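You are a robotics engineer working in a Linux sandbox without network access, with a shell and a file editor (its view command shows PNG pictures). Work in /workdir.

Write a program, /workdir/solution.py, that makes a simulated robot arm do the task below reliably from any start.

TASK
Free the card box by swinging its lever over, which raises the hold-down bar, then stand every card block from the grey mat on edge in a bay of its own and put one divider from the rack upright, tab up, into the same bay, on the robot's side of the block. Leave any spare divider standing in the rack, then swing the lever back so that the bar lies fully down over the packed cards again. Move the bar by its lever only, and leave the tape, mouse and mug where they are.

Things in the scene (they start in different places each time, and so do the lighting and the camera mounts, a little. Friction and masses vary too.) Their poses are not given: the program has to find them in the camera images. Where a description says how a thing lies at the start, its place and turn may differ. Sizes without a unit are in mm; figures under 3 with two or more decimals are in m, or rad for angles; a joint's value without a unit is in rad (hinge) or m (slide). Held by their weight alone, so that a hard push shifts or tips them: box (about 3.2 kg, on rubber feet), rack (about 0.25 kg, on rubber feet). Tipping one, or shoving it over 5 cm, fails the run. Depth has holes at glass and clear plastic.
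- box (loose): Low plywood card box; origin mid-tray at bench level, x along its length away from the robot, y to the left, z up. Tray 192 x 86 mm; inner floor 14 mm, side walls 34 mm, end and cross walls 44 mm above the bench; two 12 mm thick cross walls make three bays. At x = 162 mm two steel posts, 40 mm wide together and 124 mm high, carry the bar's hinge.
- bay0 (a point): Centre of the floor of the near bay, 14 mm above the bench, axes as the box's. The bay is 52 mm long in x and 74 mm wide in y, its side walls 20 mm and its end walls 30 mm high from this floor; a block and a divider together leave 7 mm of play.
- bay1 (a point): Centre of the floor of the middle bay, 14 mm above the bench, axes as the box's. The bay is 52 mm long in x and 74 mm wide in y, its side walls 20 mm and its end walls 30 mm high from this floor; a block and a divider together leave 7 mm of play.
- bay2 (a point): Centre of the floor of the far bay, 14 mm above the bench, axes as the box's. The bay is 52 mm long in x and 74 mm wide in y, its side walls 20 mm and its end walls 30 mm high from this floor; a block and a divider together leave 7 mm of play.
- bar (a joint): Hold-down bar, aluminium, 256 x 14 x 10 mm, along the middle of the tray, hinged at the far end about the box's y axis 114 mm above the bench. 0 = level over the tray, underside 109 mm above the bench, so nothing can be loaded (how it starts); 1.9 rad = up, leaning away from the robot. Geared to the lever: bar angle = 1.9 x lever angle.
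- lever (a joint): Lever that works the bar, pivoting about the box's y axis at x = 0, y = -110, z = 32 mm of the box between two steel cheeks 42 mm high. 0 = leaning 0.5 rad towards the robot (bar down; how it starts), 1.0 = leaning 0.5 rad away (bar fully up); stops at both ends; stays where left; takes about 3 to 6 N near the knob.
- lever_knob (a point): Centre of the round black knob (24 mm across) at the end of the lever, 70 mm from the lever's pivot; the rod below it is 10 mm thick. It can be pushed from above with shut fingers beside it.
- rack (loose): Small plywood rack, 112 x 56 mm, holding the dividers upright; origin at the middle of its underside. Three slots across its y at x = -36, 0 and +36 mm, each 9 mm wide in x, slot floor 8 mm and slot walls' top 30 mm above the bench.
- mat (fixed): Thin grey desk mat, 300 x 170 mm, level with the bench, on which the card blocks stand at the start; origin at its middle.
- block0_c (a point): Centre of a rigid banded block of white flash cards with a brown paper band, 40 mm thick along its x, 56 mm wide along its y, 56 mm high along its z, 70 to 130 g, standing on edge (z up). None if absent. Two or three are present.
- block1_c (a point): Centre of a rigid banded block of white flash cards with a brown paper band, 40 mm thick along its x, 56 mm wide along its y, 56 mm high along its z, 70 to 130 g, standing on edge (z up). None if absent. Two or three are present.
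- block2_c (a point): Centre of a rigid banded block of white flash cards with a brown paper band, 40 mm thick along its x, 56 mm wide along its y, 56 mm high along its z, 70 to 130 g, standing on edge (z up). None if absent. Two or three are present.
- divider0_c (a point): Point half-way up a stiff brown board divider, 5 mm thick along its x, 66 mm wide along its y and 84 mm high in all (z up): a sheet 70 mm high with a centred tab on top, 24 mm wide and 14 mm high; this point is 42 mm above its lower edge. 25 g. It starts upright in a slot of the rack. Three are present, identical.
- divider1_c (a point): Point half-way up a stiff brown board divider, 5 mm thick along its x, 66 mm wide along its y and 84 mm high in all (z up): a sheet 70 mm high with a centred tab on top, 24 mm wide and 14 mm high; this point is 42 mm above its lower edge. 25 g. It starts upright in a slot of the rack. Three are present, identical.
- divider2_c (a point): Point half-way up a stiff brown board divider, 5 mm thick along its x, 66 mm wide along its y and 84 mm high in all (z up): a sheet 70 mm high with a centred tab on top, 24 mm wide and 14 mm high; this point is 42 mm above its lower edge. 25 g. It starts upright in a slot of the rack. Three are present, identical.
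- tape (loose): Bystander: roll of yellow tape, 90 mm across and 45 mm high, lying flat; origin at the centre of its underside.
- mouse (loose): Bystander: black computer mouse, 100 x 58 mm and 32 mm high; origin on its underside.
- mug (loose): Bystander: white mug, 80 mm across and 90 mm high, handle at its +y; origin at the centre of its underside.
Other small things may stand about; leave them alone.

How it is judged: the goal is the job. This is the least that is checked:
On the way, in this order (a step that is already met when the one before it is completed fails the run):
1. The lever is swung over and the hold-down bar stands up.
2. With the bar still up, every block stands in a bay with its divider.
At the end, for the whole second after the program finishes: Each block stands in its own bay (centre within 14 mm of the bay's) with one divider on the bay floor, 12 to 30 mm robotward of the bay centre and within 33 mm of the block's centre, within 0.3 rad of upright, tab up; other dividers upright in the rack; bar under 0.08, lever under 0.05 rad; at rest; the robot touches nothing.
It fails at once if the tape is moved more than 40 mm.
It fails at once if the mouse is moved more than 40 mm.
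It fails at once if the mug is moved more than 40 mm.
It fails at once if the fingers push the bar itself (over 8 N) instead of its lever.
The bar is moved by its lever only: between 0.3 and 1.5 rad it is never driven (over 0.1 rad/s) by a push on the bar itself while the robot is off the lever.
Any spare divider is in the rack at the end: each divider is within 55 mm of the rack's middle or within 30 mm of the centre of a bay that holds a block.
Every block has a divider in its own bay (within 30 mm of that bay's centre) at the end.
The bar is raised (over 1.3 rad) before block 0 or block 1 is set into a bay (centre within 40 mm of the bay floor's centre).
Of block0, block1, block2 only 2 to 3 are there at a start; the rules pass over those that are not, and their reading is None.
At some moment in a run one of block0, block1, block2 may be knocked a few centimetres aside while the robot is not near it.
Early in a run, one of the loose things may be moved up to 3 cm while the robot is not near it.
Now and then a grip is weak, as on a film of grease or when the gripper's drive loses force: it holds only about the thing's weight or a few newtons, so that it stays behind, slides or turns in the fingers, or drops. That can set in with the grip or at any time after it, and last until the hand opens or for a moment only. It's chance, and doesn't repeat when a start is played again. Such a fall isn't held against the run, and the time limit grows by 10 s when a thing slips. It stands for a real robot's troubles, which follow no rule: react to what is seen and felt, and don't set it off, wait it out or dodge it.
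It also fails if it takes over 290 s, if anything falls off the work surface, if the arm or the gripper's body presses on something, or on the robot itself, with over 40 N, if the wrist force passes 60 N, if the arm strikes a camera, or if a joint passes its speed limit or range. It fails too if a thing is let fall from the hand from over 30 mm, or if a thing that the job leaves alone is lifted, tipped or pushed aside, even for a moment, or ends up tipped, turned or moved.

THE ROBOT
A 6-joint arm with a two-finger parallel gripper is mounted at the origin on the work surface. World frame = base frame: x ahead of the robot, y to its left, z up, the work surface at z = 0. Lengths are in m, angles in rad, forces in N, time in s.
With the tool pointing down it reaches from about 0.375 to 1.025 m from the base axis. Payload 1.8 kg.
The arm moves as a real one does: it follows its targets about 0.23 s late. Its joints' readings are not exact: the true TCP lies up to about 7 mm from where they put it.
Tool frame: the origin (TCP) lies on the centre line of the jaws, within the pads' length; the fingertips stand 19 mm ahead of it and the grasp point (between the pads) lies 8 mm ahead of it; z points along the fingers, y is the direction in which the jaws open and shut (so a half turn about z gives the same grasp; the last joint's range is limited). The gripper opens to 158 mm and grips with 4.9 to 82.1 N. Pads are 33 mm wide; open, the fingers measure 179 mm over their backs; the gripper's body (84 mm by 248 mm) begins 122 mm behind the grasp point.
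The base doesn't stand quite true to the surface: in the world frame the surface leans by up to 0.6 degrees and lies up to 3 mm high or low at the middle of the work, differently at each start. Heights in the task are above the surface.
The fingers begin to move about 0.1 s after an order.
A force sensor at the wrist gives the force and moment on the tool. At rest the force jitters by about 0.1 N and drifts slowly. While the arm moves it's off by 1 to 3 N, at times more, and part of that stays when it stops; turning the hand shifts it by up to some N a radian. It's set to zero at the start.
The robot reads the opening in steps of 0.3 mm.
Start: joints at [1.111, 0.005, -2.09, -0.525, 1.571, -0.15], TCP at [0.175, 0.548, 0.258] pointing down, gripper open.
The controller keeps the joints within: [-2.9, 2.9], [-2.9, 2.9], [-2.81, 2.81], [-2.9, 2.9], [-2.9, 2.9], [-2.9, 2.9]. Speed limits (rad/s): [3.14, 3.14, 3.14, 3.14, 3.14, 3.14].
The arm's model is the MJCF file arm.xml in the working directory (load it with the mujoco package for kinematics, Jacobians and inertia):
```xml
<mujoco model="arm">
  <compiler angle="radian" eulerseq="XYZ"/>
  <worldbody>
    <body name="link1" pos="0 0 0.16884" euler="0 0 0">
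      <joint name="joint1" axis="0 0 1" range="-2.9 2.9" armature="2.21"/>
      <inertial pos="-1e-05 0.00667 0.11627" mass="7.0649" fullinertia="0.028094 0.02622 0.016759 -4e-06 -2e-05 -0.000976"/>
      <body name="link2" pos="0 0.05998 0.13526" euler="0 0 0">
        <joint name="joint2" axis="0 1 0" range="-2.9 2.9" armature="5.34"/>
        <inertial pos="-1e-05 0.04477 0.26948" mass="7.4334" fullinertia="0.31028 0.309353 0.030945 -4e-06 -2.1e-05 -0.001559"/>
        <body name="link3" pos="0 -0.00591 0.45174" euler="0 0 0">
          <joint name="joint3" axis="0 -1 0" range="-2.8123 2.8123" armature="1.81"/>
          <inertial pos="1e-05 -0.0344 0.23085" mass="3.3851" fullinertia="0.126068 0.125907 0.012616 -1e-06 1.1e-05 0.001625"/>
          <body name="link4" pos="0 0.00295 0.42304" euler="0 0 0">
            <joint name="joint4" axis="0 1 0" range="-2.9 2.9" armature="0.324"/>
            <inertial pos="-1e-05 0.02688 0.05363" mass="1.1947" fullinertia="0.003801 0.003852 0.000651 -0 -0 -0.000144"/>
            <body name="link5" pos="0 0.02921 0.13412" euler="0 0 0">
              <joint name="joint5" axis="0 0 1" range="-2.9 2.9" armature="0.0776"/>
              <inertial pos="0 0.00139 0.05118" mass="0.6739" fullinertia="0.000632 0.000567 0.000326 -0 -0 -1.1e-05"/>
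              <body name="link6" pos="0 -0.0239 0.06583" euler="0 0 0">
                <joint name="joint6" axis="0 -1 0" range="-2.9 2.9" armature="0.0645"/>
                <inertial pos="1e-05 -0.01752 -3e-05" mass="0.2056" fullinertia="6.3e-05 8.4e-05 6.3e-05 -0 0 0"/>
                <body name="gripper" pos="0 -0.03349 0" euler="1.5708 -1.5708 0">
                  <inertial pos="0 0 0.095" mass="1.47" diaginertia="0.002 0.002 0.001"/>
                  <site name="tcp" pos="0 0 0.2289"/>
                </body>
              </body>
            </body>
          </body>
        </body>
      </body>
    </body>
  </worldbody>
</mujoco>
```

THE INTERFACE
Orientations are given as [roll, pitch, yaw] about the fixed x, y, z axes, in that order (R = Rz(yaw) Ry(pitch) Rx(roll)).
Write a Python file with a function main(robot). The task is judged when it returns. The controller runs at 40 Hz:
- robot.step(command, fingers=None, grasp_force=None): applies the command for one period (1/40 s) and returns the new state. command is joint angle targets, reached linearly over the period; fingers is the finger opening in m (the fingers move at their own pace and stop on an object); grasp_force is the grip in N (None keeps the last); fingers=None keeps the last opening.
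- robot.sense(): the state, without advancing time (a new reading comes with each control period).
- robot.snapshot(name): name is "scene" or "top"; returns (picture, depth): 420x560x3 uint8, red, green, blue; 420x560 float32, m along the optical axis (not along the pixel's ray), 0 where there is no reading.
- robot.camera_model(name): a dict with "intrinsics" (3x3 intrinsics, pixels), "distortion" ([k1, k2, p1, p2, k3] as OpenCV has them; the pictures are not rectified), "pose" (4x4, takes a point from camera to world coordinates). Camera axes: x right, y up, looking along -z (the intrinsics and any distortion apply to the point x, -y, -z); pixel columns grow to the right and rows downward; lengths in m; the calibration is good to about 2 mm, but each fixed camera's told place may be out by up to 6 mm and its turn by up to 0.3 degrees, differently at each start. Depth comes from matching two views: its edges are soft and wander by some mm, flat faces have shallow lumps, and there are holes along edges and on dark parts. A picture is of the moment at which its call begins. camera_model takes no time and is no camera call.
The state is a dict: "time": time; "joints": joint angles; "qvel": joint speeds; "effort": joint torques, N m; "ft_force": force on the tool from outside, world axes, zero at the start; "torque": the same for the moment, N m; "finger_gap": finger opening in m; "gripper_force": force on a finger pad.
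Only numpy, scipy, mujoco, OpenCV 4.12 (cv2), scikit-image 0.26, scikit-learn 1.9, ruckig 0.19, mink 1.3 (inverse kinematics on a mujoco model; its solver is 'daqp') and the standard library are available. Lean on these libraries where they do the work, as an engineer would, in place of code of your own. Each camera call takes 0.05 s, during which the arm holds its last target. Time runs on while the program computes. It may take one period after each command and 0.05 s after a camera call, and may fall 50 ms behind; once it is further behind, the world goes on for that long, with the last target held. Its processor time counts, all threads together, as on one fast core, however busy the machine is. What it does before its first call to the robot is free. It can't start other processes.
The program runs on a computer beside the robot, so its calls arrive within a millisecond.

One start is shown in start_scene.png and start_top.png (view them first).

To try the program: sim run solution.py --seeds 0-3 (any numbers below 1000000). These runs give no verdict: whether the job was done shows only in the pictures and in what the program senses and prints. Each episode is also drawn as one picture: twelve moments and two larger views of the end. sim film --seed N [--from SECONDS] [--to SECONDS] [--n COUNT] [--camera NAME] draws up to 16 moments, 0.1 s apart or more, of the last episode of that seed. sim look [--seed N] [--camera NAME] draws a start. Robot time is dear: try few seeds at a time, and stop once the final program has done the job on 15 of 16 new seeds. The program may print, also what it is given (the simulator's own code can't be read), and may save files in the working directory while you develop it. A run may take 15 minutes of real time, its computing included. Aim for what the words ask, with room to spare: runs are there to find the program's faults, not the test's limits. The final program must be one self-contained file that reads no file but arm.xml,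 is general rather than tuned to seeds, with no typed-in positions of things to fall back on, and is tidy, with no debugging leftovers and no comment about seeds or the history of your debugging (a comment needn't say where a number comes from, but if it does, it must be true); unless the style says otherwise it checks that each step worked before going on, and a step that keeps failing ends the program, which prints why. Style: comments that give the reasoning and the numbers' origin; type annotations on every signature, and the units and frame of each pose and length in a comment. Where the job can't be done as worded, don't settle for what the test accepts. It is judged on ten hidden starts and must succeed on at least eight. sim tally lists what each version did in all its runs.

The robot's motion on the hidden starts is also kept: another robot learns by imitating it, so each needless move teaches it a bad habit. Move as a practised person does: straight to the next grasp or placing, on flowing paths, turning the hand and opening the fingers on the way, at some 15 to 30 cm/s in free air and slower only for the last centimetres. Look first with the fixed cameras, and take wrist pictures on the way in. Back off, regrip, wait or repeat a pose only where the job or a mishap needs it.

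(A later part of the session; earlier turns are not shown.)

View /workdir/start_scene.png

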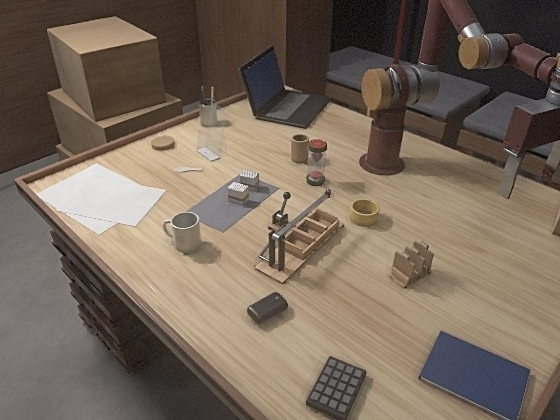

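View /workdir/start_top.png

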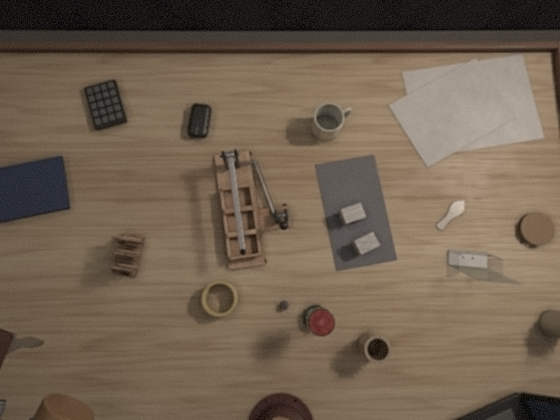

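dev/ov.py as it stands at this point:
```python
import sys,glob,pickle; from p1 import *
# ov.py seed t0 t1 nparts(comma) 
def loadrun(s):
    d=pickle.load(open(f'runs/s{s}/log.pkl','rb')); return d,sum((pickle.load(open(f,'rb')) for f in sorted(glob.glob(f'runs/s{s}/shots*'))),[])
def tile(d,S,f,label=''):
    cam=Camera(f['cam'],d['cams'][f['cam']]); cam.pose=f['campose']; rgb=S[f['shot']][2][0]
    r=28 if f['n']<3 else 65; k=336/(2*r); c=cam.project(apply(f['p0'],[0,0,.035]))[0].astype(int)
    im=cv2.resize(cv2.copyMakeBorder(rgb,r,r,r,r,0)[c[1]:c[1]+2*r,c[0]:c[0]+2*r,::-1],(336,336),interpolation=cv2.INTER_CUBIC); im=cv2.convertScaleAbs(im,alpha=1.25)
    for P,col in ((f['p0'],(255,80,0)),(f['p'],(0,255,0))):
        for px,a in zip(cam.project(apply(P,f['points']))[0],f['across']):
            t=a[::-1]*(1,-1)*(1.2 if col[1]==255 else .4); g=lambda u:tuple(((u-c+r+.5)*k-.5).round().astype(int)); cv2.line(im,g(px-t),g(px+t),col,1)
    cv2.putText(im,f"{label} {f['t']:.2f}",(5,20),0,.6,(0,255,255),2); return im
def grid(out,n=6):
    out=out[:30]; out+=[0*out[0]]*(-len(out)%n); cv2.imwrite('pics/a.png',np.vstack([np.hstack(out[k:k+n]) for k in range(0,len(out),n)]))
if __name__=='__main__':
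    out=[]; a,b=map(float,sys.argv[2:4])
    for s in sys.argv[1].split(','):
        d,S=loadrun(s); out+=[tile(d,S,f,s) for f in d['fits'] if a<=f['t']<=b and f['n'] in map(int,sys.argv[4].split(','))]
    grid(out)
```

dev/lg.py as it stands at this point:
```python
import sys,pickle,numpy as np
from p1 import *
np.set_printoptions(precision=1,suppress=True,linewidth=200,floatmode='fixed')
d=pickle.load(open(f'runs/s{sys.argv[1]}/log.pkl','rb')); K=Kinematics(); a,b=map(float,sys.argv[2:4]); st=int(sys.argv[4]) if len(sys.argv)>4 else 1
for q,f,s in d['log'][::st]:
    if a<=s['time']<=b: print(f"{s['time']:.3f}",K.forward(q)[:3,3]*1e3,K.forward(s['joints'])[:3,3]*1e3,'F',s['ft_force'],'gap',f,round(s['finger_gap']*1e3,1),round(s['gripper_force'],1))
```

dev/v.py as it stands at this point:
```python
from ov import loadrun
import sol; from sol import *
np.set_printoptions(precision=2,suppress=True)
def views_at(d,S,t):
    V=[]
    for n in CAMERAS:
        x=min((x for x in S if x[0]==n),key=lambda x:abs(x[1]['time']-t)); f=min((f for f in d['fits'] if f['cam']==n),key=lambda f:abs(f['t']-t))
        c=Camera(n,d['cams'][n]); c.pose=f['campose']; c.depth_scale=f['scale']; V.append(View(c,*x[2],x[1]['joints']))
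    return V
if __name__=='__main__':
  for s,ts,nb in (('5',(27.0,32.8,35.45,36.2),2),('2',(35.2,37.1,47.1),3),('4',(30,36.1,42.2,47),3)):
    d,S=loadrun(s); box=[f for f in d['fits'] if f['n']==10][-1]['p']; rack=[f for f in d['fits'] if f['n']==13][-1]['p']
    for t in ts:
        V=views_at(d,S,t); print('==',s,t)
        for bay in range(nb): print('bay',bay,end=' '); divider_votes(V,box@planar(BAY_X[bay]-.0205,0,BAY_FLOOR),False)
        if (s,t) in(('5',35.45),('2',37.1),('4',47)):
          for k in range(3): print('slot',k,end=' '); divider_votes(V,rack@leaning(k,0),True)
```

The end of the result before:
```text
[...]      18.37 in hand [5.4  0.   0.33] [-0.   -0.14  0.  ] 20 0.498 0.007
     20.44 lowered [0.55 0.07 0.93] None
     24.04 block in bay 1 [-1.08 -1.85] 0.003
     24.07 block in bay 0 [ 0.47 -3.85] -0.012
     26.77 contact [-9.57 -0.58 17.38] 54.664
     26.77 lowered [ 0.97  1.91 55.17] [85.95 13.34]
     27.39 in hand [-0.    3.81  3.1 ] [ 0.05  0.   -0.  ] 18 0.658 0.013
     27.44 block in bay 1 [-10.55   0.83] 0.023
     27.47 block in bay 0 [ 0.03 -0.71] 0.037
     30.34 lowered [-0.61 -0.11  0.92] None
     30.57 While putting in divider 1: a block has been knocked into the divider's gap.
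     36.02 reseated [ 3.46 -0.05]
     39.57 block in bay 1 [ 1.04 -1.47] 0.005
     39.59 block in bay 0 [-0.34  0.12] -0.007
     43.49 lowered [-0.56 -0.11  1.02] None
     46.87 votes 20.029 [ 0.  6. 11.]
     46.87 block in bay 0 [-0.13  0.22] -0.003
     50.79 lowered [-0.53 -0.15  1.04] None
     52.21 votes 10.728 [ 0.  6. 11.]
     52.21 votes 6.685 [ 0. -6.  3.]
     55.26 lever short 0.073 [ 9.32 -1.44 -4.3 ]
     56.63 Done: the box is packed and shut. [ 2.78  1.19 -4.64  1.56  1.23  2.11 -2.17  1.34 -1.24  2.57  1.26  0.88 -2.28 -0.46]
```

```bash
cd /workdir; python - <<'E'
import sys; sys.path.insert(0,'dev')
from ov import *
out=[]
for s,a,b in (('31',0,33),('32',0,24)):
    d,S=loadrun(s); F=[f for f in d['fits'] if a<=f['t']<=b and f['n'] in (2,13)]
    for f in F: print(s,round(f['t'],2),f['cam'],f['n'],len(f['points']),(f['p'][:2,3]*1e3).round(1),round(yaw_of(f['p']),3))
    out+=[tile(d,S,f,s) for f in F][:15]
grid(out)
E
python dev/lg.py 31 30.2 31.6 3; grep -A40 'seed 31: ran' runs/all.log | grep -e grip -e lean -e hand
```

View /workdir/pics/a.png

```text
31 0 top 13 53 [ 531.8 -231.6] -0.077
31 0 scene 13 80 [ 531.8 -231.6] -0.077
31 10.31 top 13 50 [ 530.2 -232. ] -0.092
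31 10.31 scene 13 62 [ 530.2 -232. ] -0.092
31 10.31 top 13 52 [ 530.  -232.4] -0.098
31 10.31 scene 13 59 [ 530.  -232.4] -0.098
31 11.13 scene 2 23 [449.1 249.4] 0.011
31 16.31 top 13 52 [ 530.5 -232.7] -0.095
31 16.31 scene 13 64 [ 530.5 -232.7] -0.095
31 17.08 scene 2 23 [539.2 249.8] 0.363
31 21.96 top 13 54 [ 530.8 -229.2] -0.015
31 21.96 scene 13 62 [ 530.8 -229.2] -0.015
31 21.96 top 13 50 [ 530.7 -233.1] -0.092
31 21.96 scene 13 60 [ 530.7 -233.1] -0.092
31 22.86 scene 2 24 [628.6 261.4] 0.18
31 26.43 top 13 39 [ 530.7 -230.2] -0.013
31 26.43 scene 13 53 [ 530.7 -230.2] -0.013
31 32.48 scene 2 18 [602.2  90.6] -0.011
32 0 top 13 70 [501.9 406.8] 0.212
32 0 scene 13 84 [501.9 406.8] 0.212
32 9.84 top 13 68 [502.  406.8] 0.209
32 9.84 scene 13 80 [502.  406.8] 0.209
32 11.27 scene 2 26 [421.  -65.7] -0.045
32 16.89 top 13 67 [502.3 407.1] 0.207
32 16.89 scene 13 77 [502.3 407.1] 0.207
32 18.37 scene 2 20 [537.8 -64.3] 0.048
32 22.49 top 13 4 [502.5 407.4] 0.225
32 22.49 scene 13 80 [502.5 407.4] 0.225
32 22.49 top 13 6 [502.6 408. ] 0.242
32 22.49 scene 13 79 [502.6 408. ] 0.242
30.208 [590.8  80.8 207.1] [586.8  24.5 224.2] F [ 0.0 -0.9 -0.7] gap 0.0 4.9 15.0
30.283 [591.8  89.3 191.3] [588.0  44.2 221.9] F [-0.7  2.1  0.6] gap 0.0 4.9 15.0
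30.358 [592.3  91.8 174.1] [589.3  61.4 215.2] F [-1.4  0.5  0.2] gap 0.0 4.9 15.0
30.433 [592.4  90.3 159.0] [593.4  73.8 206.8] F [0.3 1.4 1.8] gap 0.0 4.9 15.0
30.508 [592.5  89.0 149.0] [595.8  81.0 194.5] F [-0.3  1.0  0.8] gap 0.0 4.9 15.0
30.583 [592.5  89.0 146.0] [594.7  84.2 178.7] F [-1.3  0.5 -1.7] gap 0.0 4.9 15.0
30.658 [594.0  89.0 144.6] [593.8  85.3 166.0] F [-0.1  1.0 -2.7] gap 0.0 4.9 15.0
30.733 [596.0  89.0 142.0] [594.3  85.8 158.7] F [-0.6  0.4 -1.3] gap 0.0 4.9 15.0
30.808 [597.0  89.0 139.0] [596.2  86.4 154.2] F [0.1 0.4 0.0] gap 0.0 4.9 15.0
30.883 [596.2  89.0 136.0] [597.2  87.0 149.4] F [-1.3 -0.1 -0.9] gap 0.0 4.9 15.0
30.958 [596.2  89.0 133.0] [597.3  87.6 144.7] F [-0.8  0.2 -0.1] gap 0.0 4.9 15.0
31.033 [596.3  89.0 130.0] [597.0  88.2 140.5] F [-0.3 -0.3 -0.2] gap 0.0 4.9 15.0
31.108 [596.3  89.0 127.0] [596.8  88.6 136.7] F [-0.3 -0.5 -0.0] gap 0.0 4.9 15.0
31.183 [596.4  89.0 124.0] [596.7  88.9 133.3] F [ 0.4 -0.1 -0.8] gap 0.0 4.9 15.0
31.258 [596.4  89.0 120.9] [596.6  89.0 130.0] F [-0.1 -0.3 -0.7] gap 0.0 4.9 15.0
31.333 [596.5  89.1 117.9] [596.6  89.1 126.8] F [-0.5 -0.4 -0.6] gap 0.0 4.9 15.0
31.408 [596.5  89.1 114.9] [596.6  89.2 123.7] F [ 0.1 -0.0  0.1] gap 0.0 4.9 15.0
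31.483 [596.6  89.1 111.9] [596.6  89.2 120.6] F [ 0.2 -0.5 -0.5] gap 0.0 4.9 15.0
31.558 [597.1  89.3 119.7] [597.8  89.5 118.9] F [-3.0  1.1  7.7] gap 0.0 4.9 15.0
      1.83 hand scene [ 2.26 -3.13 -2.31]
      1.93 hand top [1.24 1.07 1.19]
      2.86 hand scene [-0.82  1.24 -0.2 ]
     10.23 grip [ 0.37 -0.14 45.99]
     11.13 in hand [-1.26 -0.    0.66] [ 0.    0.03 -0.  ] 23 0.575 0.017
     16.23 grip [ 0.05  0.17 45.48]
     17.08 in hand [ 0.19 -0.    0.44] [ 0. -0.  0.] 23 0.579 0.0
     21.88 grip [-0.19 -0.02 45.4 ]
     22.86 in hand [-0.31 -0.   -0.1 ] [ 0.    0.01 -0.  ] 24 0.58 0.0
     26.46 lean 0 0.0 0.529 0.521
     26.48 lean 1 0.0 0.435 0.419
     26.51 lean 2 0.0 0.464 0.461
     28.08 grip [-0.47 -0.56 79.42]
     32.48 in hand [ 0.   -6.44  1.26] [-0.09  0.   -0.  ] 18 0.566 0.077
     36.38 lean 0 0.0 0.537 0.537
     36.41 lean 1 0.0 0.488 0.477
```

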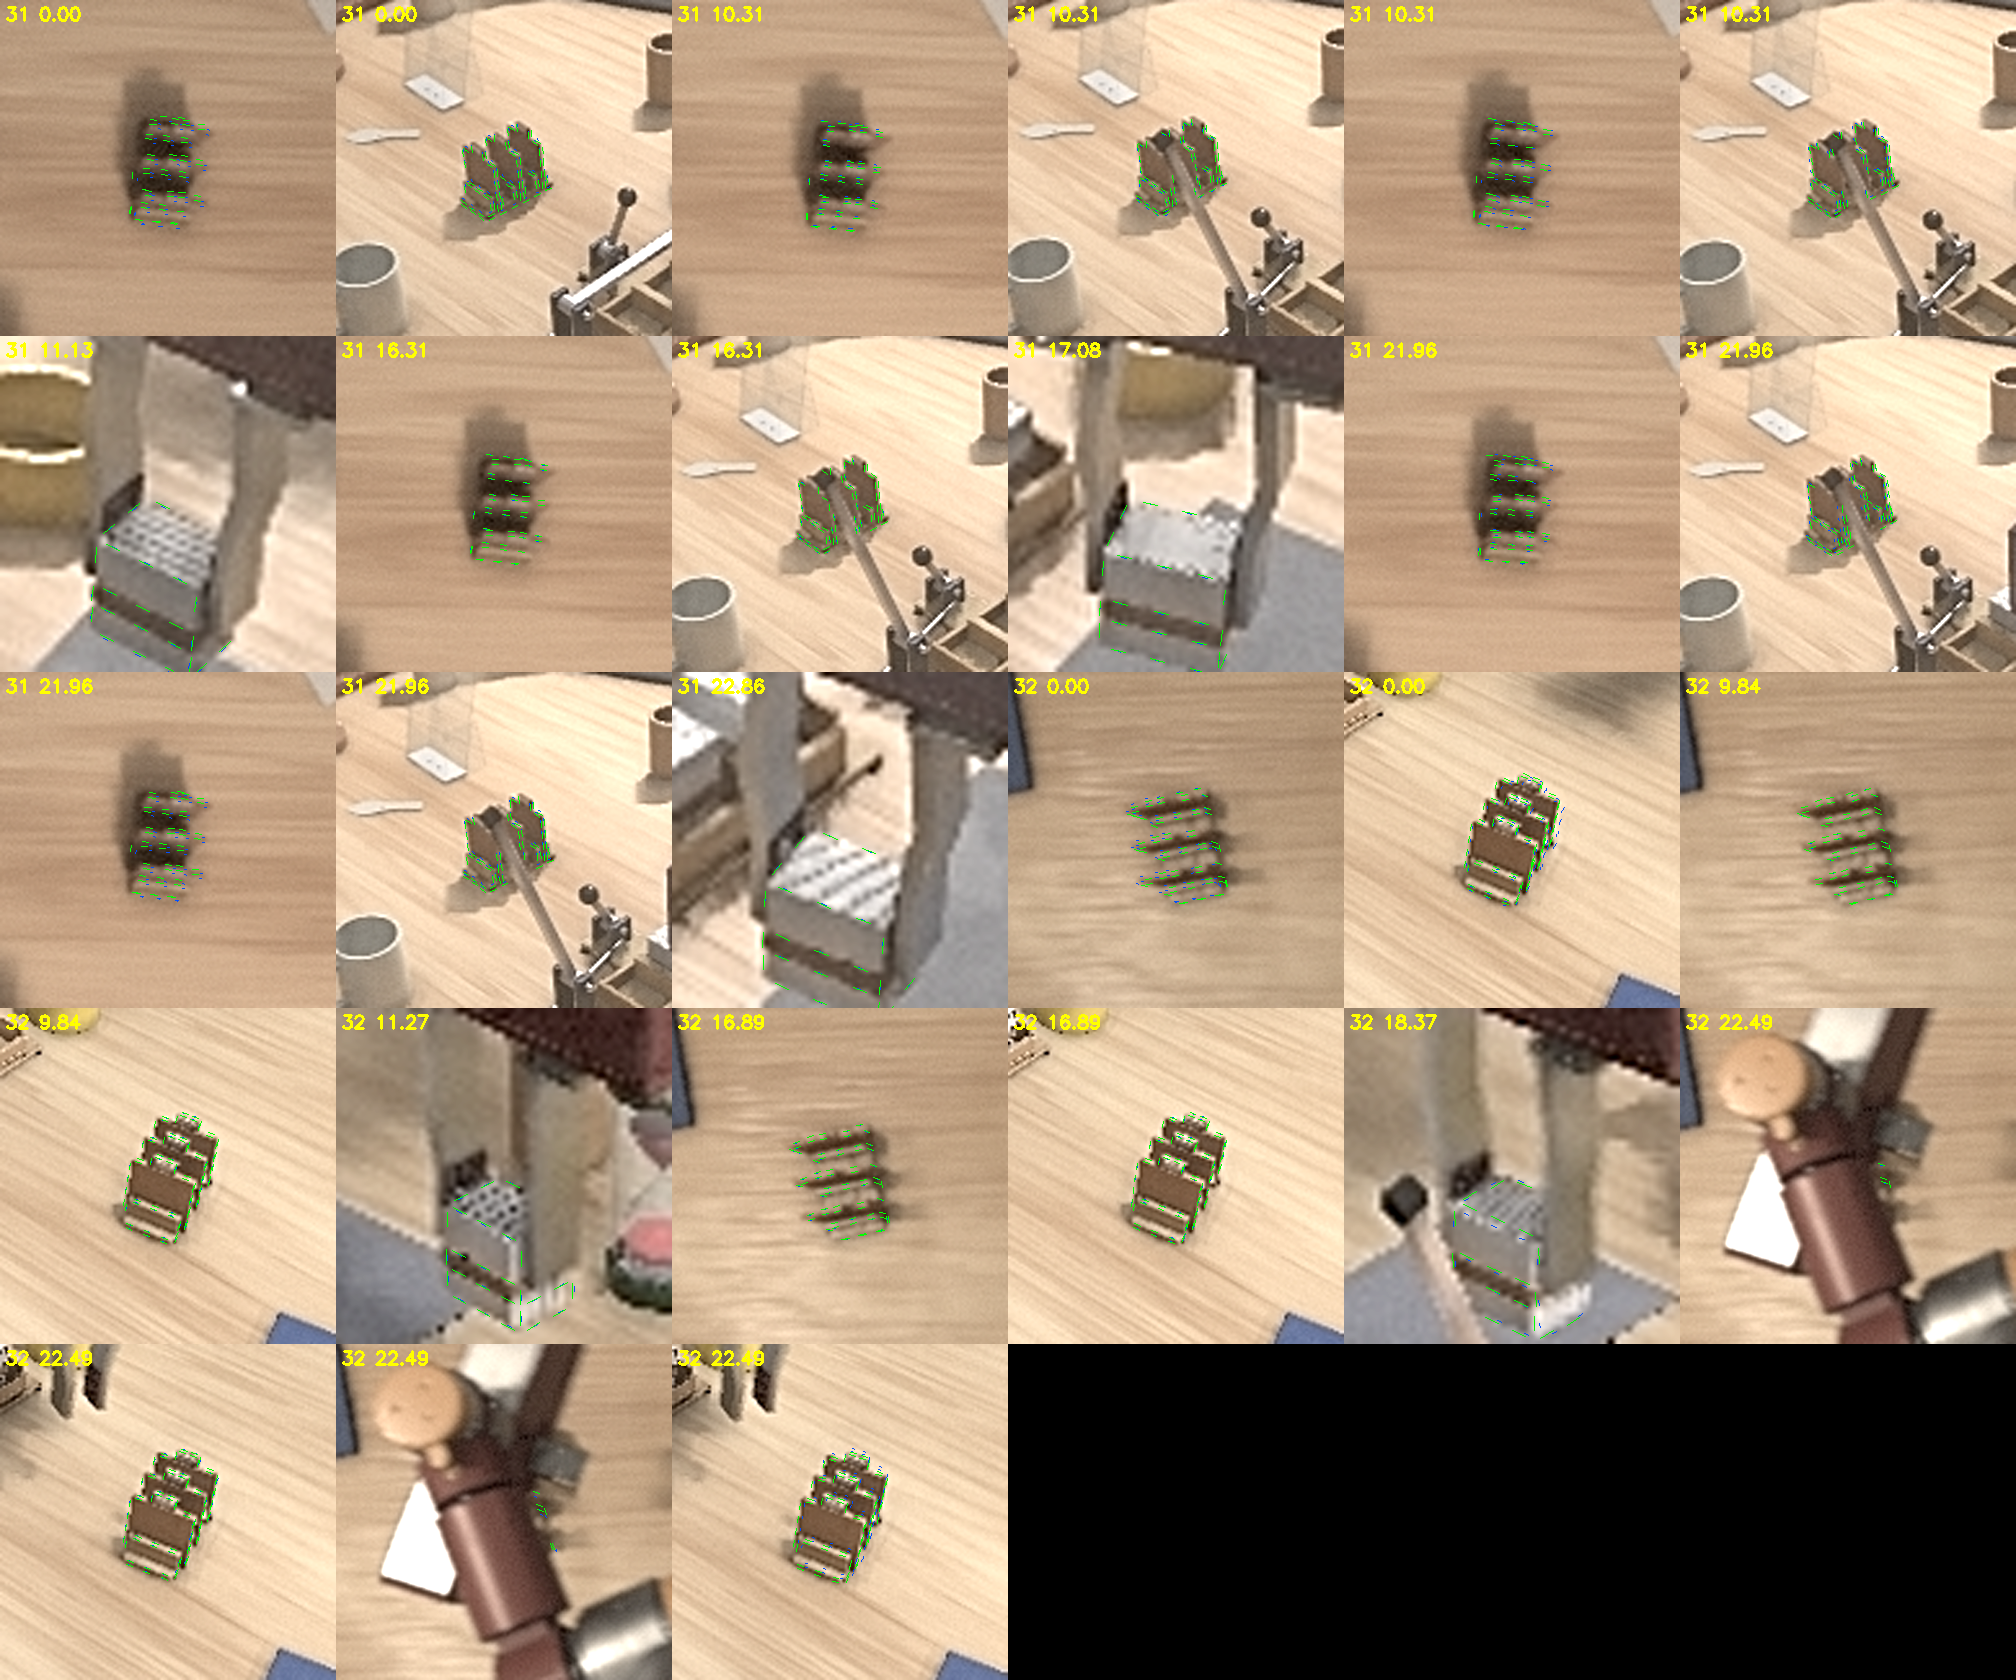

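```bash
cd /workdir/dev; cp ../solution.py sol.py; cat > v3.py <<'E'
import os,time; os.chdir('/workdir')
from v import *
sol.print=lambda *a:None
for s in map(str,range(20,33)):
    d,S=loadrun(s); F=[f for f in d['fits'] if f['n']==13]; T=sorted({f['t'] for f in F}); rack=[f for f in F if f['t']==T[1]][0]['p']
    for t in (0,T[1]-.2):
        V=views_at(d,S,t)
        for v in V:
            f=min((f for f in d['fits'] if f['cam']==v.camera.name),key=lambda f:abs(f['t']-T[1])); v.camera.pose=f['campose']
        r=[]
        for k in range(3):
            scr=[(RACK_BODY,rack)]+[(DIVIDER,rack@leaning(o,0)) for o in range(3) if o!=k]
            p=rack@leaning(k,0); es=[Edges(v,DIVIDER,p,scr) for v in V]; q=fit(es,p,{0:2*MM,1:6*MM},13); r.append(np.r_[(np.linalg.inv(p)@q)[:2,3]*1e3,mean_support(es,q)-mean_support(es,p)])
        es=[Edges(v,RACK_BODY,rack,[(DIVIDER,rack@leaning(o,0)) for o in range(3)]) for v in V]; q=fit(es,rack,{0:3*MM,1:4*MM,5:.1})
        print(s,round(t),*r,'body',(np.linalg.inv(rack)@q)[:2,3]*1e3,round(yaw_of(q)-yaw_of(rack),3))
E
python v3.py
```

```text
20 0 [-0.89  0.23  0.01] [-2.35 -0.2   0.03] [-0.96  6.36  0.09] body [1.69 0.49] 0.04
20 10 [-0.19  0.31  0.  ] [-1.09 -0.23  0.01] [-2.26  6.08  0.09] body [ 0.67 -0.74] 0.062
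21 0 [-0.39  3.53  0.01] [-0.38  5.81  0.02] [-0.28 -1.25  0.  ] body [ 1.68 -0.16] 0.021
21 10 [-0.16  3.97  0.03] [-0.44  5.01  0.01] [-0.34 -1.32 -0.  ] body [ 2.17 -0.35] 0.029
22 0 [0.45 1.88 0.04] [ 0.76 -1.69  0.01] [-0.68 -0.51 -0.  ] body [-0.23 -2.21] 0.001
22 12 [0.31 1.61 0.03] [ 0.63 -1.73  0.  ] [-0.75 -0.49 -0.  ] body [-0.03 -3.08] 0.004
23 0 [-1.57 -0.87  0.03] [ 0.78  0.46 -0.01] [-1.47 -9.09  0.  ] body [-0.78 -0.91] -0.067
23 9 [-1.64 -1.85  0.02] [ 0.26 -1.07  0.  ] [-1.26 -8.21  0.02] body [-0.41 -0.19] -0.028
24 0 [ 0.3  -4.46  0.02] [-0.21 -0.03  0.  ] [-0.76 -7.5   0.05] body [-0.3   2.13] 0.035
24 11 [-0.01 -3.52  0.02] [-0.5   0.63 -0.02] [-0.87 -7.74  0.06] body [-0.2   1.35] 0.023
25 0 [0.88 4.72 0.01] [-0.04 -2.47  0.01] [ 0.42 -0.74  0.01] body [-1.1   4.87] 0.032
25 12 [0.65 5.38 0.04] [ 0.3  -2.21  0.01] [ 0.4  -0.67  0.01] body [-1.45  4.16] 0.04
26 0 [0.4  1.2  0.01] [-1.03 -2.    0.01] [-0.54 -0.89 -0.01] body [ 0.96 -0.36] 0.016
26 10 [-0.12  0.82  0.02] [-1.48 -2.38  0.02] [-0.58 -1.07 -0.  ] body [1.02 1.11] 0.003
27 0 [-0.4  -6.88  0.04] [-1.22 -2.64  0.03] [-1.7   2.94  0.05] body [ 0.6  -0.51] 0.019
27 10 [-0.78 -8.03  0.06] [-0.75 -3.14  0.03] [-1.3   2.62  0.04] body [-0.3   1.01] 0.021
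28 0 [0.17 0.21 0.  ] [0.6  2.7  0.01] [-0.9  -1.15  0.04] body [ 2.67 -2.  ] 0.115
28 10 [0.36 0.25 0.  ] [ 0.41  1.76 -0.01] [-0.8  -0.9   0.04] body [2.06 0.55] -0.035
29 0 [-0.51  0.13 -0.  ] [0.41 0.9  0.  ] [-2.05 -4.64  0.04] body [-0.16 -0.23] -0.029
29 10 [-0.64  0.12  0.01] [0.8  2.98 0.03] [-2.15 -4.34  0.06] body [-0.92 -0.51] -0.029
30 0 [-1.39  2.72  0.03] [-0.33 -3.85 -0.01] [-0.75 -1.45  0.01] body [ 0.41 -0.94] 0.026
30 11 [-0.94  3.    0.04] [-1.22 -4.35  0.02] [-0.64 -1.8   0.01] body [ 1.23 -2.81] 0.083
31 0 [-1.12 -3.03 -0.03] [-2.14 -0.85 -0.  ] [-0.69 -0.86 -0.01] body [ 1.09 -0.12] 0.002
31 10 [-1.39 -3.77 -0.02] [-1.92  3.02  0.03] [0.05 0.48 0.  ] body [ 1.12 -0.04] -0.002
32 0 [-0.3  -0.66 -0.  ] [-1.74 -0.66 -0.  ] [ 0.26  1.5  -0.  ] body [0.88 3.66] -0.059
32 10 [-0.13 -0.64  0.  ] [-1.64 -0.36  0.  ] [ 0.2   1.48 -0.  ] body [0.66 3.54] -0.059
```

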